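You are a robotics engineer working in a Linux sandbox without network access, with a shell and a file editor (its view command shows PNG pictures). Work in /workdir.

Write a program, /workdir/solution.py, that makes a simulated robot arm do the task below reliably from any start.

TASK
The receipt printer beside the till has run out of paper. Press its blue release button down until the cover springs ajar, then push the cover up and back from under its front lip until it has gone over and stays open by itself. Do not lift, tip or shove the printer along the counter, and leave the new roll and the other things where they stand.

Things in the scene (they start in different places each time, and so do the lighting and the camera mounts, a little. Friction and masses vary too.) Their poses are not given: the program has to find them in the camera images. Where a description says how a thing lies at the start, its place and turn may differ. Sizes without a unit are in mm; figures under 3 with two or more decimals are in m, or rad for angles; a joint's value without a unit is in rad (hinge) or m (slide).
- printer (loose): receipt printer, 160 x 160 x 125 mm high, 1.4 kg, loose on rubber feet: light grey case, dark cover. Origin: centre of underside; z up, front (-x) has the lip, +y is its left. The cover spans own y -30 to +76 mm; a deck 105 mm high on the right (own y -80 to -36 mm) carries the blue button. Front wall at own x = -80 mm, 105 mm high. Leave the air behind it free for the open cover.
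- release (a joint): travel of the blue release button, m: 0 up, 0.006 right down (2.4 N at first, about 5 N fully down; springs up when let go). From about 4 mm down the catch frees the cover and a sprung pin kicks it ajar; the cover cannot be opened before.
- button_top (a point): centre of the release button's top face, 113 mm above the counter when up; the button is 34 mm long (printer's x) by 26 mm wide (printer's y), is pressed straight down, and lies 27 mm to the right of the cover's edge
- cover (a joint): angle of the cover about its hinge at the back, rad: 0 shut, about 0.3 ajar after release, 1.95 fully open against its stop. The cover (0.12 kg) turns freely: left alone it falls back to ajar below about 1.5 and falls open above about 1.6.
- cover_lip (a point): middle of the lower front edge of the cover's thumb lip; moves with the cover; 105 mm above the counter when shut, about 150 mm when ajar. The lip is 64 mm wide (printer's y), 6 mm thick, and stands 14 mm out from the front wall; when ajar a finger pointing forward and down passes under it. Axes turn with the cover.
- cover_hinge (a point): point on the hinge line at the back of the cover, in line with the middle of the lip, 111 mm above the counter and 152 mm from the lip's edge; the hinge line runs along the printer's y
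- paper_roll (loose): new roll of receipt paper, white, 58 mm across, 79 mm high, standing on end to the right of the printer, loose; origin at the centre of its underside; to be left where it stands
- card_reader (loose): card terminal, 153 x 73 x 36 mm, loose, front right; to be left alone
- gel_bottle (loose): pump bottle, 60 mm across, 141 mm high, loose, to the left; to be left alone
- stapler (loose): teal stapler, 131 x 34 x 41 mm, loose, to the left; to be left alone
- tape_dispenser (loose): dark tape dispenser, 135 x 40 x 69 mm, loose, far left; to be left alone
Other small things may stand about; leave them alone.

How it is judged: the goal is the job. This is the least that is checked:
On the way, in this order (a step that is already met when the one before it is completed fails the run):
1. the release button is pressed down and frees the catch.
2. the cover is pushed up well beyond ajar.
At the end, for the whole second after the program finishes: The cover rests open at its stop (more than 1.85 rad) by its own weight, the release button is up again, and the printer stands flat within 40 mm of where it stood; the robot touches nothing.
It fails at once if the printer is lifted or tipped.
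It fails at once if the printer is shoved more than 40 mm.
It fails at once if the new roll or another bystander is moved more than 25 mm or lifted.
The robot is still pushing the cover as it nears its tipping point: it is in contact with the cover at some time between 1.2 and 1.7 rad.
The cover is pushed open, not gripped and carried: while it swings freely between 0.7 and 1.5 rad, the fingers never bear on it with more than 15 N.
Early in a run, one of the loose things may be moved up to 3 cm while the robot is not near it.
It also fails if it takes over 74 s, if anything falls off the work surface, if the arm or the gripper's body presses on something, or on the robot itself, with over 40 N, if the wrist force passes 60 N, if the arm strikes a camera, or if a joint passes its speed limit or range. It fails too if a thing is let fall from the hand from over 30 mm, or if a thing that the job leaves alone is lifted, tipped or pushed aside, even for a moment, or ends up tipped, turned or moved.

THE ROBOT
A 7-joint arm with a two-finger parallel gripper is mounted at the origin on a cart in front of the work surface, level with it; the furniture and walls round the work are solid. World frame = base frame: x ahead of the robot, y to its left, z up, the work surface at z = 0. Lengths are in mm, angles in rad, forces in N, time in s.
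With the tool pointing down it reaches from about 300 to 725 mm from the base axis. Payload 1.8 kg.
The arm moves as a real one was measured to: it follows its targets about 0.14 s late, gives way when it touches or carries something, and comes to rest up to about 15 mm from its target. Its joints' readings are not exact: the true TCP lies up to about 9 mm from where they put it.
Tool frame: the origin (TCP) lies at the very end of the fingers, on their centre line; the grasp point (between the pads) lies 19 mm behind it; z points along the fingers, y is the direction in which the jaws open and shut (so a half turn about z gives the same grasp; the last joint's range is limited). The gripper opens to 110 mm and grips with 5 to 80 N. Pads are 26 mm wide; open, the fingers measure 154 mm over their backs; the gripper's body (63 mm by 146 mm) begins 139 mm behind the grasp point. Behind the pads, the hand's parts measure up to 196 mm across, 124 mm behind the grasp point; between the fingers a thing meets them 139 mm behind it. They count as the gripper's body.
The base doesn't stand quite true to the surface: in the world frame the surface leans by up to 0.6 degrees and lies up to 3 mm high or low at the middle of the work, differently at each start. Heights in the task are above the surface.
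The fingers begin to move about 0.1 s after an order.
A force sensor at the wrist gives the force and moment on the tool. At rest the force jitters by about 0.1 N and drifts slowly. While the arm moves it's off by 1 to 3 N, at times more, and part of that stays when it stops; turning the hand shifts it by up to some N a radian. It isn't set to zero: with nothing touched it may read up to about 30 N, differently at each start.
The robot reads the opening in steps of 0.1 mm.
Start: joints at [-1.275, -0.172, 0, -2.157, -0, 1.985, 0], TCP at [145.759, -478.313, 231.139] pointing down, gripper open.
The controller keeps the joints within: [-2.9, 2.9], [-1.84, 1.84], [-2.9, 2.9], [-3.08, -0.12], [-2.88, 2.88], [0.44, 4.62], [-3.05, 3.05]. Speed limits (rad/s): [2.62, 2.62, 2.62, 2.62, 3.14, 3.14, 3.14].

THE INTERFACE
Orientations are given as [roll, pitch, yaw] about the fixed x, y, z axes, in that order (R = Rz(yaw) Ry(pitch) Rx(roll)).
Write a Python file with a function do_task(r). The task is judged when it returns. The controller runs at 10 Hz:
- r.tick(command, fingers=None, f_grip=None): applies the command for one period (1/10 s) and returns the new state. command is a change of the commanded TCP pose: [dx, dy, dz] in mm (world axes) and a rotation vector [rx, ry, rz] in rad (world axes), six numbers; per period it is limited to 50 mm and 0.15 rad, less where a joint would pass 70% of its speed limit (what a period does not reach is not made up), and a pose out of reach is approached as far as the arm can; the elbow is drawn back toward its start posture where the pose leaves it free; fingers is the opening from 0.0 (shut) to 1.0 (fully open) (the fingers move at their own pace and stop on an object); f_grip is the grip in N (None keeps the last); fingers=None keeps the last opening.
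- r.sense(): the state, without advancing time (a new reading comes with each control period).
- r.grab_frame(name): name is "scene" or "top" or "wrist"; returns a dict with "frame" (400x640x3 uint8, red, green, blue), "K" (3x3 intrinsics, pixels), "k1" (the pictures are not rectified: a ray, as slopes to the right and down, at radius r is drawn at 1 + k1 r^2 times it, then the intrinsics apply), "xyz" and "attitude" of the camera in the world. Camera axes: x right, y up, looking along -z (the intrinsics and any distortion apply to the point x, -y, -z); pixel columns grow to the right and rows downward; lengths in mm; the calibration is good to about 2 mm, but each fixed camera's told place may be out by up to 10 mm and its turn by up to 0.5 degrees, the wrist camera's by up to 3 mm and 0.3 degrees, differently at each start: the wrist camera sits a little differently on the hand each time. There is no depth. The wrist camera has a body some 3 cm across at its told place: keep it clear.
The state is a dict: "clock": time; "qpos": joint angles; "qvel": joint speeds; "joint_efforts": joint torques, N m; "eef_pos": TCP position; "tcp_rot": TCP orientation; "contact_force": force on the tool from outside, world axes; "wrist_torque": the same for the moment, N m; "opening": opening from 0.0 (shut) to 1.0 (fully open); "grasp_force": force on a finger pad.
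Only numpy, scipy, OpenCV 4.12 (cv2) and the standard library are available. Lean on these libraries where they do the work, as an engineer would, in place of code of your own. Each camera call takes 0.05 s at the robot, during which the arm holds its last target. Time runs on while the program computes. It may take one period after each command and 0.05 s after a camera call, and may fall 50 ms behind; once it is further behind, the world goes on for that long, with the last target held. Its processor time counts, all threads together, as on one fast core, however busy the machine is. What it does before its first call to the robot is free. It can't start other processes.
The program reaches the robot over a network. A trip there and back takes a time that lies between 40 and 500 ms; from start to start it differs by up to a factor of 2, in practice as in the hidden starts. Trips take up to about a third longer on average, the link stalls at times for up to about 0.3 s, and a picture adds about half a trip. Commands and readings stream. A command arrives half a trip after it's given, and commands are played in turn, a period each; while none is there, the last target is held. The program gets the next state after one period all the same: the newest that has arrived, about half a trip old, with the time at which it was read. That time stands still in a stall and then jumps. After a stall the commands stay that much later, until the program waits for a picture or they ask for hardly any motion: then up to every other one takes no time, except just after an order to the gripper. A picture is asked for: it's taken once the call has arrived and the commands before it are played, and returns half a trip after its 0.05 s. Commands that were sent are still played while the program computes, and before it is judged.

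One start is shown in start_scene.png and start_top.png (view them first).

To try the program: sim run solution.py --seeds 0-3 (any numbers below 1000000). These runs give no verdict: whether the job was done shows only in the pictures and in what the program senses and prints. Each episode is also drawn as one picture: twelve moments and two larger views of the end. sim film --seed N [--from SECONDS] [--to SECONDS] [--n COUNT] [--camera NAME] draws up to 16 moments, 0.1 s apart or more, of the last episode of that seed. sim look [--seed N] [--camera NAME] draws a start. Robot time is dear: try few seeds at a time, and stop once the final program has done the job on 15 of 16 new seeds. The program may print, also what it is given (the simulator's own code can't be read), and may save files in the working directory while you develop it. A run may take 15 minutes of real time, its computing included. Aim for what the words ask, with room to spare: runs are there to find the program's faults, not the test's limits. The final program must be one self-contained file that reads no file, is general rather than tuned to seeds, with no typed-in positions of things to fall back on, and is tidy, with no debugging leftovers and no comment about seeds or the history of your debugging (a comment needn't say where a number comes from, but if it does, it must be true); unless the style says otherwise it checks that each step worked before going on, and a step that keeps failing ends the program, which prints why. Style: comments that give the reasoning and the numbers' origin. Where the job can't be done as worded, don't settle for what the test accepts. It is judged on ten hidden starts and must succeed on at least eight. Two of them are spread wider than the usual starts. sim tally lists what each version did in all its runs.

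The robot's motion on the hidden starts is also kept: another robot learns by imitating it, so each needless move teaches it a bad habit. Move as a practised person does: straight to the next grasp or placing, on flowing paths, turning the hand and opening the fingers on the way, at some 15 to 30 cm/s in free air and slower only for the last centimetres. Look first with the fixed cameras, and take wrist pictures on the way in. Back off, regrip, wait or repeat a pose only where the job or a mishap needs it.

View /workdir/start_scene.png

View /workdir/start_top.png

```bash
cd /workdir; ls -la; sim --help; sim run --help; sim look --help; sim film --help; nproc; python3 -c "import cv2,scipy,sys;print(cv2.__version__,scipy.__version__,sys.version)"
```

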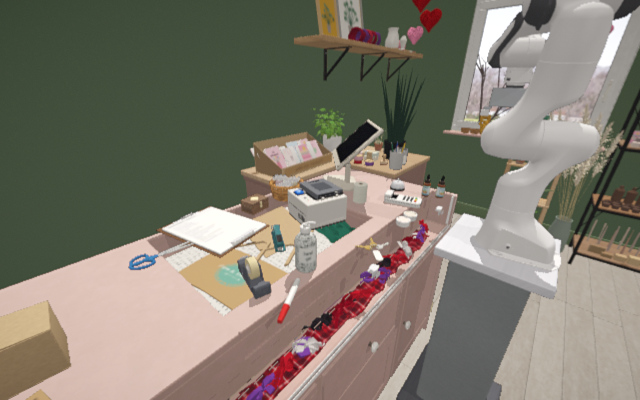

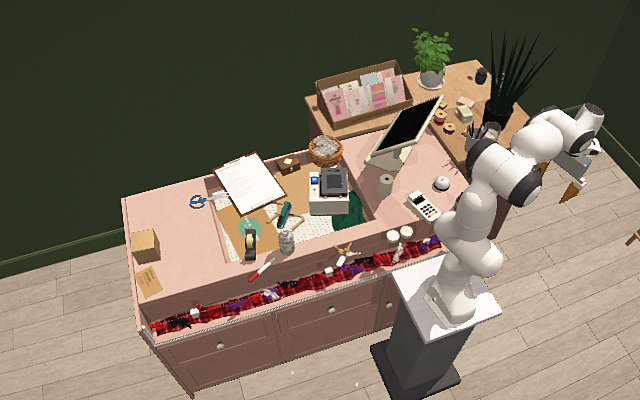

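```text
total 760
drwxr-xr-x  3 agent agent   4096 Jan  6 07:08 .
drwxr-xr-x 23 root  root    4096 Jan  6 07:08 ..
drwxr-xr-x  2 agent agent   4096 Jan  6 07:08 pics
-rw-r--r--  1 agent agent 332491 Jan  1  1970 start_scene.png
-rw-r--r--  1 agent agent 426385 Jan  1  1970 start_top.png
usage: sim [-h] {run,look,film,tally} ...

positional arguments:
  {run,look,film,tally}

options:
  -h, --help            show this help message and exit
usage: sim run [-h] [--seeds SEEDS] [--film] program

positional arguments:
  program

options:
  -h, --help     show this help message and exit
  --seeds SEEDS
  --film
usage: sim look [-h] [--seed SEED] [--camera CAMERA]

options:
  -h, --help       show this help message and exit
  --seed SEED
  --camera CAMERA
usage: sim film [-h] [--seed SEED] [--from START] [--to STOP] [--n N]
                [--camera CAMERA]

options:
  -h, --help       show this help message and exit
  --seed SEED
  --from START
  --to STOP
  --n N
  --camera CAMERA
4
4.12.0 1.16.1 3.13.15 (main, Aug  5 2026, 12:25:43) [GCC 15.3.0]
```

```bash
cd /workdir; python3 -c "
import cv2,numpy as np
a=cv2.imread('start_scene.png')[150:260,260:420];b=cv2.imread('start_top.png')[130:240,260:420]
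cv2.imwrite('z.png',np.vstack([cv2.resize(x,None,fx=6,fy=6,interpolation=cv2.INTER_CUBIC) for x in (a,b)]))"; sim look --seed 1; sim look --seed 2 --camera top;  sim look --seed 2 --camera wrist; ls pics
```

View /workdir/z.png

```text
picture: /workdir/pics/look_1.png
picture: /workdir/pics/look_2.png
picture: /workdir/pics/look_3.png
look_1.png
look_2.png
look_3.png
```

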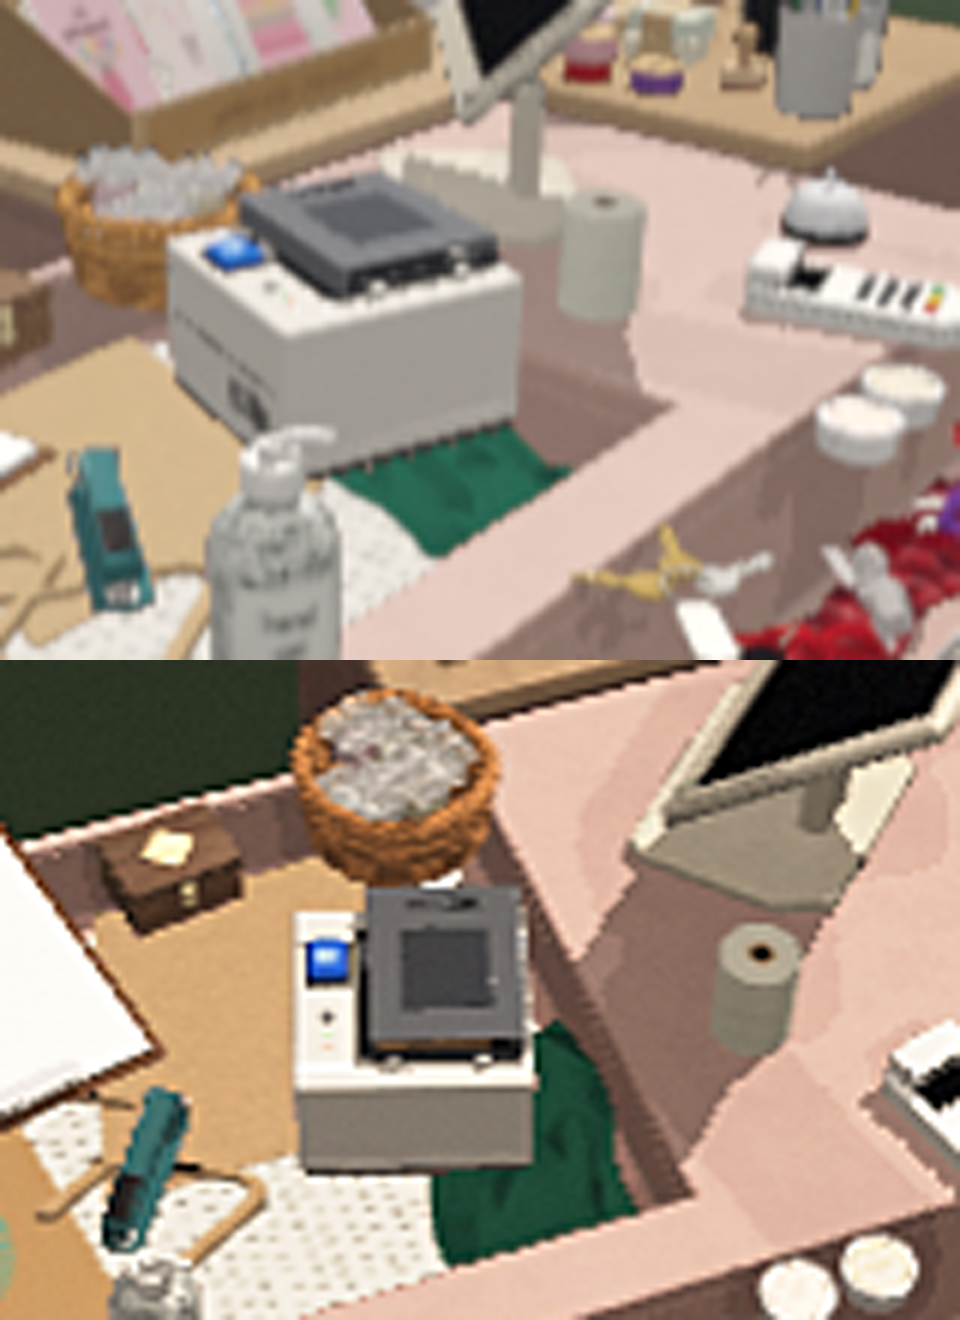

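View /workdir/pics/look_1.png

View /workdir/pics/look_2.png

View /workdir/pics/look_3.png

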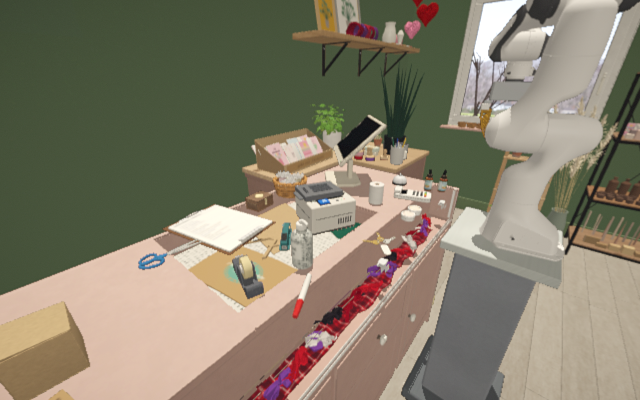

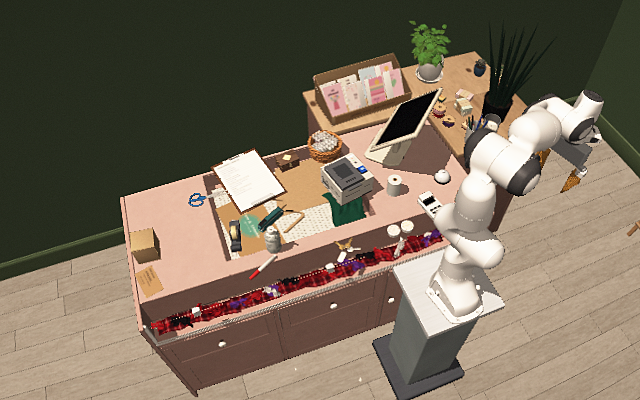

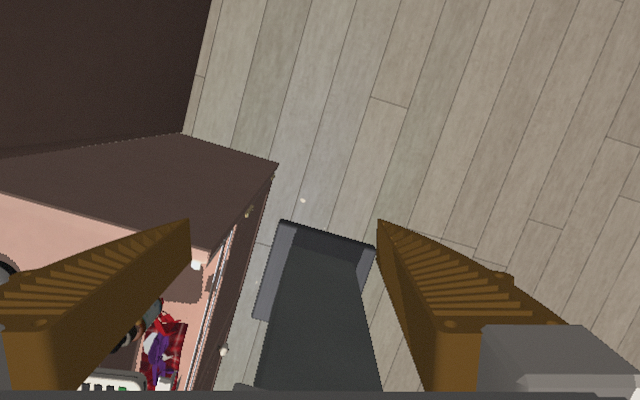

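```bash
cd /workdir; for s in $(seq 0 23); do sim look --seed $s --camera top; done > looks.txt; python3 -c "
import cv2,numpy as np
fs=[l.split()[-1] for l in open('looks.txt')]
ims=[cv2.resize(cv2.imread(f)[120:250,265:415],None,fx=2,fy=2,interpolation=cv2.INTER_CUBIC) for f in fs]
for i,m in enumerate(ims): cv2.putText(m,str(i),(5,20),0,0.7,(0,255,255),2)
cv2.imwrite('z.png',np.vstack([np.hstack(ims[i:i+6]) for i in range(0,24,6)]))"; sim tally
```

View /workdir/z.png

```text
no runs yet
```

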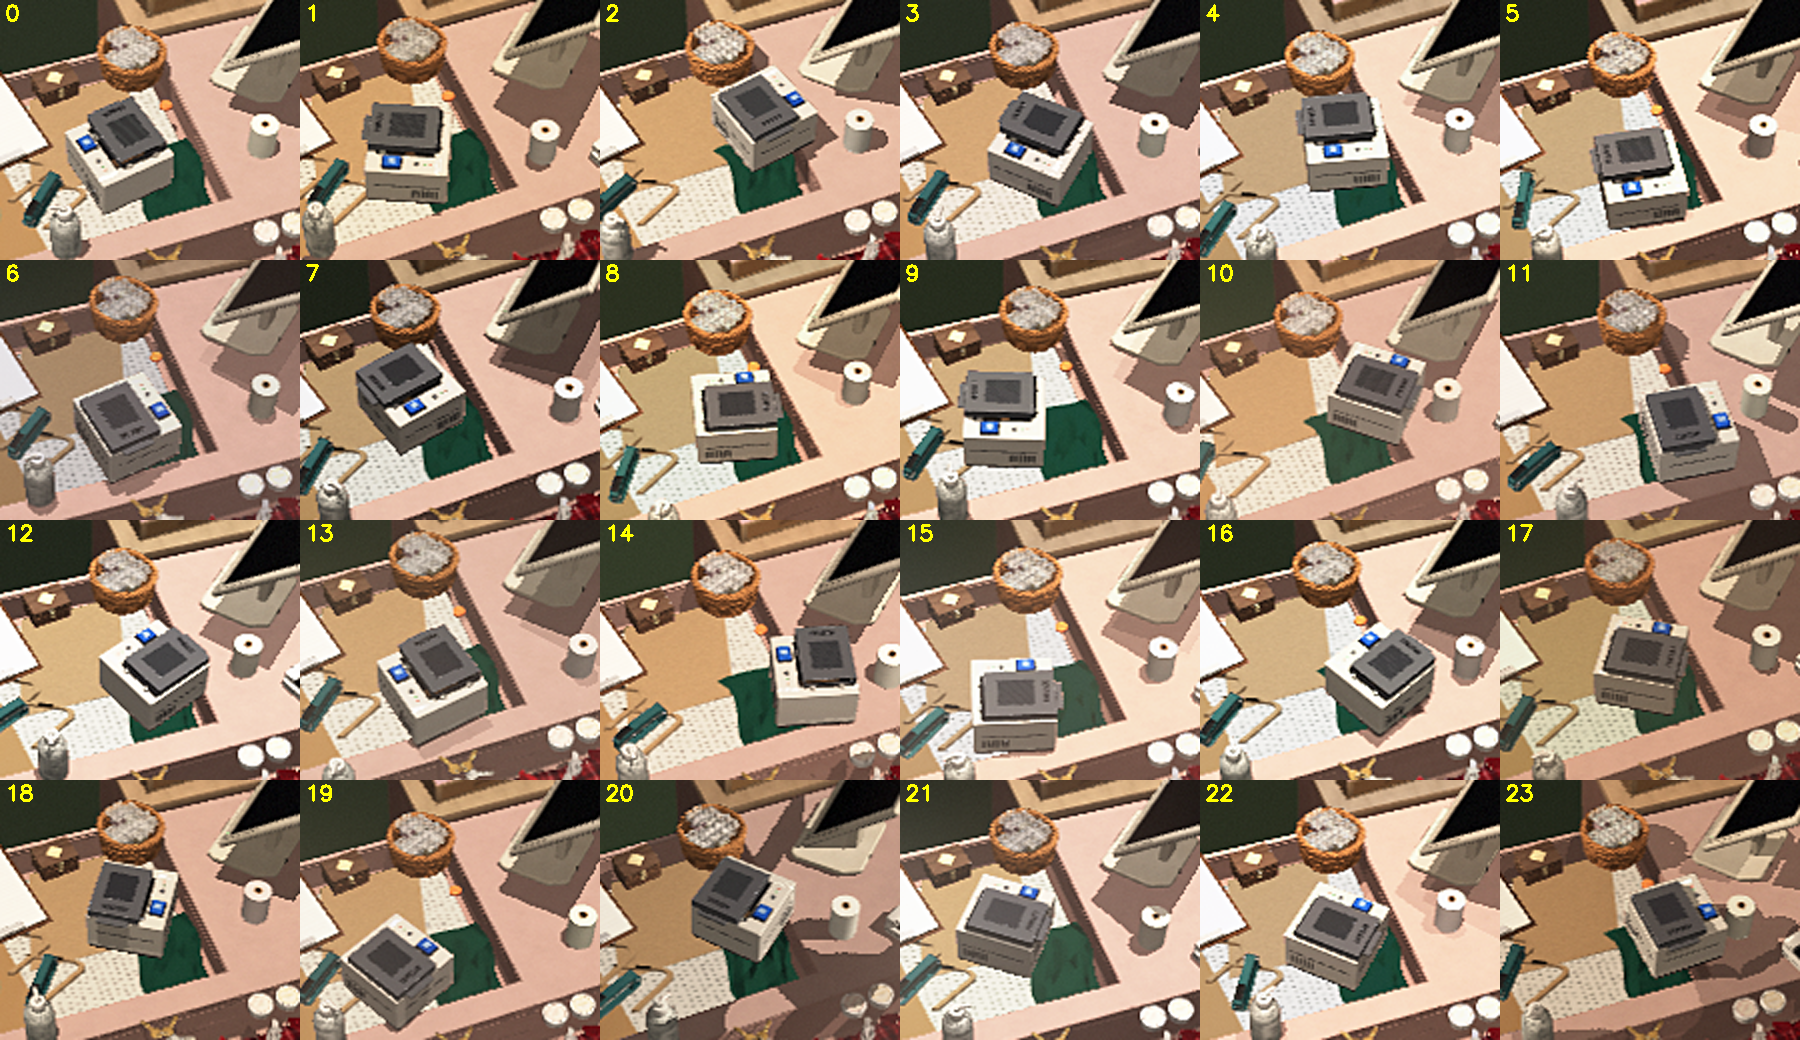

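```bash
cd /workdir; mkdir -p data; cat > probe.py <<'E'
import pickle,time,numpy as np
def do_task(r):
    d={}
    s=r.sense(); print(s)
    for n in ("scene","top","wrist"):
        f=r.grab_frame(n); d[n]=f
        print(n,{k:v for k,v in f.items() if k!="frame"}, r.sense()["clock"])
    d["s"]=s
    pickle.dump(d,open("/workdir/data/p_%d.pkl"%time.time_ns(),"wb"))
E
sim run probe.py --seeds 0-1; ls data
```

```text
seed 0: ran (2.28 s)
  peaks (forces smoothed over 0.04 s; joint_speed as a share of its limit): {'wrist_N': 0.05, 'joint_speed': 0.0}
  printed:
    {'clock': 0.0, 'qpos': array([-1.27500458e+00, -1.72498972e-01,  1.94711551e-05, -2.15728621e+00,
           -1.91909638e-07,  1.98513265e+00,  8.45918736e-06]), 'qvel': array([-3.58831725e-03, -1.28309713e-03, -3.14382941e-03, -2.39011405e-05,
            1.71658081e-03,  5.56719570e-03,  3.98100183e-04]), 'joint_efforts': array([-4.21113468e-02, -2.67857629e+01, -1.94878306e-01,  2.51267364e+01,
            7.23816272e-01,  2.65047024e+00, -2.18096730e-02]), 'eef_pos': array([ 145.72942225, -478.19117659,  231.26169492]), 'tcp_rot': array([ 3.14158914e+00, -3.45417050e-04, -1.27499378e+00]), 'contact_force': array([ 2.40748389,  4.57538373, -7.66046312]), 'wrist_torque': array([ 0.15048261, -0.01052471,  0.03964535]), 'grasp_force': 0.0, 'opening': 1.0004343891402716}
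    scene {'K': array([[267.15618611,   0.        , 319.49265921],
           [  0.        , 267.15618611, 201.86146368],
           [  0.        ,   0.        ,   1.        ]]), 'k1': -0.001099443908152246, 'xyz': array([-32.04113418, 935.35859806, 469.95308636]), 'attitude': array([ 1.13293349,  0.02733628, -2.49169689])} 0.225
    top {'K': array([[482.02272514,   0.        , 322.11598341],
           [  0.        , 482.02272514, 199.40020057],
           [  0.        ,   0.        ,   1.        ]]), 'k1': -0.14585228651940843, 'xyz': array([-605.88396456,  708.89155034, 1575.91430795]), 'attitude': array([ 6.68905281e-01,  9.01149102e-04, -1.90620583e+00])} 0.5583
    wrist {'K': array([[390.44187884,   0.        , 319.81335869],
           [  0.        , 390.44187884, 199.05148947],
           [  0.        ,   0.        ,   1.        ]]), 'k1': 0.0011564048568035012, 'xyz': array([ 144.953526  , -550.92997466,  451.49814365]), 'attitude': array([-2.12887738e-01, -2.42213844e-04, -2.84532825e+00])} 0.8583
seed 1: ran (2.05 s)
  peaks (forces smoothed over 0.04 s; joint_speed as a share of its limit): {'wrist_N': 0.04, 'joint_speed': 0.0}
  printed:
    {'clock': 0.0, 'qpos': array([-1.27499918e+00, -1.72495989e-01,  9.43793308e-06, -2.15729169e+00,
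            1.30720741e-06,  1.98514521e+00, -2.23460506e-06]), 'qvel': array([-0.00309641, -0.00073265,  0.00399518,  0.00253407,  0.00223444,
            0.00294288,  0.00133715]), 'joint_efforts': array([ 2.18265138e-01, -2.68838900e+01,  1.10712436e-01,  2.51081605e+01,
            7.42725315e-01,  2.64128222e+00, -2.19927999e-02]), 'eef_pos': array([ 145.72835311, -478.19330841,  231.25871696]), 'tcp_rot': array([ 3.14159223e+00, -3.49509189e-04, -1.27498818e+00]), 'contact_force': array([ 0.66703927, -4.39877974, -1.9763505 ]), 'wrist_torque': array([ 0.01197997, -0.00922975,  0.01263446]), 'grasp_force': 0.0, 'opening': 1.0004343891402716}
    scene {'K': array([[267.15618611,   0.        , 319.49265921],
           [  0.        , 267.15618611, 201.86146368],
           [  0.        ,   0.        ,   1.        ]]), 'k1': -0.001099443908152246, 'xyz': array([-10.37630658, 957.77172344, 466.24431387]), 'attitude': array([ 1.12923024e+00, -4.80619355e-04, -2.44481178e+00])} 0.1833
    top {'K': array([[482.02272514,   0.        , 322.11598341],
           [  0.        , 482.02272514, 199.40020057],
           [  0.        ,   0.        ,   1.        ]]), 'k1': -0.14585228651940843, 'xyz': array([-598.34871463,  709.33365689, 1571.90060107]), 'attitude': array([ 0.64959833,  0.0131693 , -1.93842715])} 0.3833
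    wrist {'K': array([[390.44187884,   0.        , 319.81335869],
           [  0.        , 390.44187884, 199.05148947],
           [  0.        ,   0.        ,   1.        ]]), 'k1': 0.0011564048568035012, 'xyz': array([ 144.95511961, -550.92922537,  451.5003718 ]), 'attitude': array([-2.12887343e-01, -2.41909350e-04, -2.84533064e+00])} 0.6917
2 run
p_1799219500561959580.pkl
p_1799219501424840981.pkl
```

```bash
cd /workdir; cat > lib.py <<'E'
import numpy as np, cv2, pickle, glob
from scipy.spatial.transform import Rotation as Rot
np.set_printoptions(precision=3,suppress=True,linewidth=160)
def rpy(a): return Rot.from_euler('xyz',a).as_matrix()
DH=[(0,333,0),(0,0,-np.pi/2),(0,316,np.pi/2),(82.5,0,np.pi/2),(-82.5,384,-np.pi/2),(0,0,np.pi/2),(88,0,np.pi/2)]
def fkall(q):
    T=np.eye(4);o=[]
    for (a,d,al),t in zip(DH,q):
        ca,sa,c,s=np.cos(al),np.sin(al),np.cos(t),np.sin(t)
        T=T@np.array([[c,-s,0,a],[s*ca,c*ca,-sa,-sa*d],[s*sa,c*sa,ca,ca*d],[0,0,0,1]]);o.append(T)
    return o
def proj(f,P):
    c=(np.atleast_2d(P)-f['xyz'])@rpy(f['attitude']); u=np.stack([c[:,0]/-c[:,2],c[:,1]/c[:,2]],1)
    u=u*(1+f['k1']*(u**2).sum(1,keepdims=True)); K=f['K']
    return u*[K[0,0],K[1,1]]+K[:2,2]
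def ray(f,uv):
    K=f['K'];d=(np.array(uv,float)-K[:2,2])/[K[0,0],K[1,1]];u=d.copy()
    for _ in range(20): u=d/(1+f['k1']*(u@u))
    v=rpy(f['attitude'])@np.array([u[0],-u[1],-1]);return v/np.linalg.norm(v)
def onz(f,uv,z):
    v=ray(f,uv);return f['xyz']+v*(z-f['xyz'][2])/v[2]
def tri(obs):
    A=np.zeros((3,3));b=np.zeros(3)
    for f,uv in obs:
        v=ray(f,uv);M=np.eye(3)-np.outer(v,v);A+=M;b+=M@f['xyz']
    return np.linalg.solve(A,b)
E
python3 -c "
from lib import *
d=pickle.load(open(sorted(glob.glob('data/p_*'))[0],'rb'));s=d['s']
T=fkall(s['qpos'])[-1];R=rpy(s['tcp_rot'])
print(T[:3,:3].T@(s['eef_pos']-T[:3,3]));print(T[:3,:3].T@R)
w=d['wrist'];print(R.T@(w['xyz']-s['eef_pos']));print(R.T@rpy(w['attitude']))
a=d['scene']['frame'][90:250,260:460,::-1];b=d['top']['frame'][80:240,280:480,::-1]
cv2.imwrite('z.png',np.hstack([cv2.resize(x,None,fx=5,fy=5,interpolation=cv2.INTER_CUBIC) for x in (a,b)]))
"
```

View /workdir/z.png

```text
[  0.   -0.  348.3]
[[ 1. -0.  0.]
 [ 0.  1. -0.]
 [-0.  0.  1.]]
[  69.428   21.943 -220.217]
[[ 0.     0.977  0.212]
 [ 1.    -0.    -0.   ]
 [-0.     0.212 -0.977]]
```

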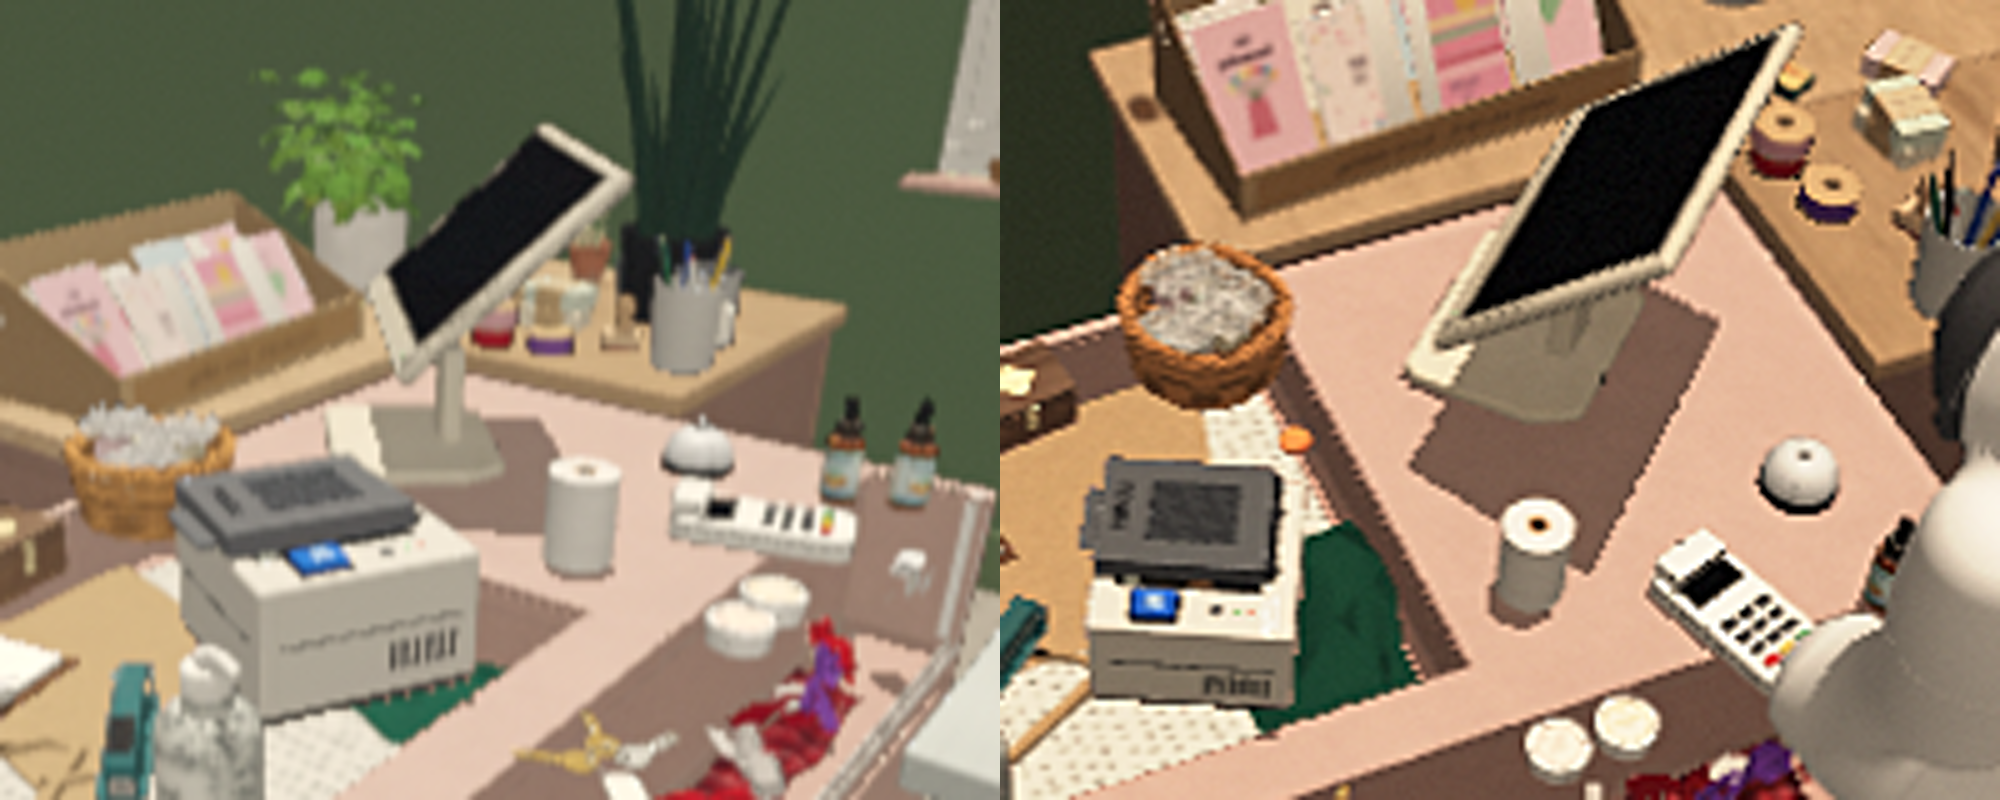

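```bash
cd /workdir; python3 -c "
from lib import *
d=pickle.load(open(sorted(glob.glob('data/p_*'))[0],'rb'));S=d['scene'];T=d['top']
print(S['xyz'])
def t(n,a,b):
    a=(260+a[0]/5-.4,90+a[1]/5-.4);b=(280+(b[0]-1000)/5-.4,80+b[1]/5-.4)
    P=tri([(S,a),(T,b)]);print(n,P,proj(S,P)-a,proj(T,P)-b)
t('scr near low',(408,378),(1445,345))
t('scr right near',(630,178),(1668,272))
t('scr far',(545,125),(1795,28))
t('scr left',(368,290),(1580,110))
t('basket',(150,430),(1205,300))
t('button',(320,555),(1155,602))
t('roll',(585,470),(1538,524))
t('bell',(700,420),(1803,455))
t('corner',(262,597),(1088,622))
t('corner',(478,545),(1298,638))
t('lip',(190,530),(1088,518))
t('pen',(685,280),(1965,240))
for uv in [(0,0)]: pass
"

```

```text
[-10.376 957.772 466.244]
scr near low [616.945  58.999 120.1  ] [[0.775 0.504]] [[-0.599 -0.74 ]]
scr right near [487.577 -55.538 284.643] [[0.929 0.618]] [[-0.701 -0.955]]
scr far [ 703.67  -290.568  284.912] [[0.764 0.494]] [[-0.708 -0.855]]
scr left [ 840.732 -178.511  115.794] [[0.536 0.333]] [[-0.498 -0.555]]
basket [775.769 211.253  78.861] [[0.812 0.443]] [[-0.665 -0.618]]
button [459.728 371.528 113.426] [[0.89  0.591]] [[-0.538 -0.687]]
roll [448.228  50.623  76.029] [[0.823 0.601]] [[-0.521 -0.859]]
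bell [ 460.667 -204.778   44.087] [[1.443 1.042]] [[-0.971 -1.712]]
corner [465.143 422.803 103.667] [[0.316 0.207]] [[-0.188 -0.231]]
corner [398.671 280.67  104.021] [[1.702 1.225]] [[-0.966 -1.493]]
lip [555.816 390.817 110.892] [[0.315 0.187]] [[-0.21  -0.222]]
pen [ 581.709 -419.586  116.309] [[2.148 1.433]] [[-1.761 -2.661]]
```

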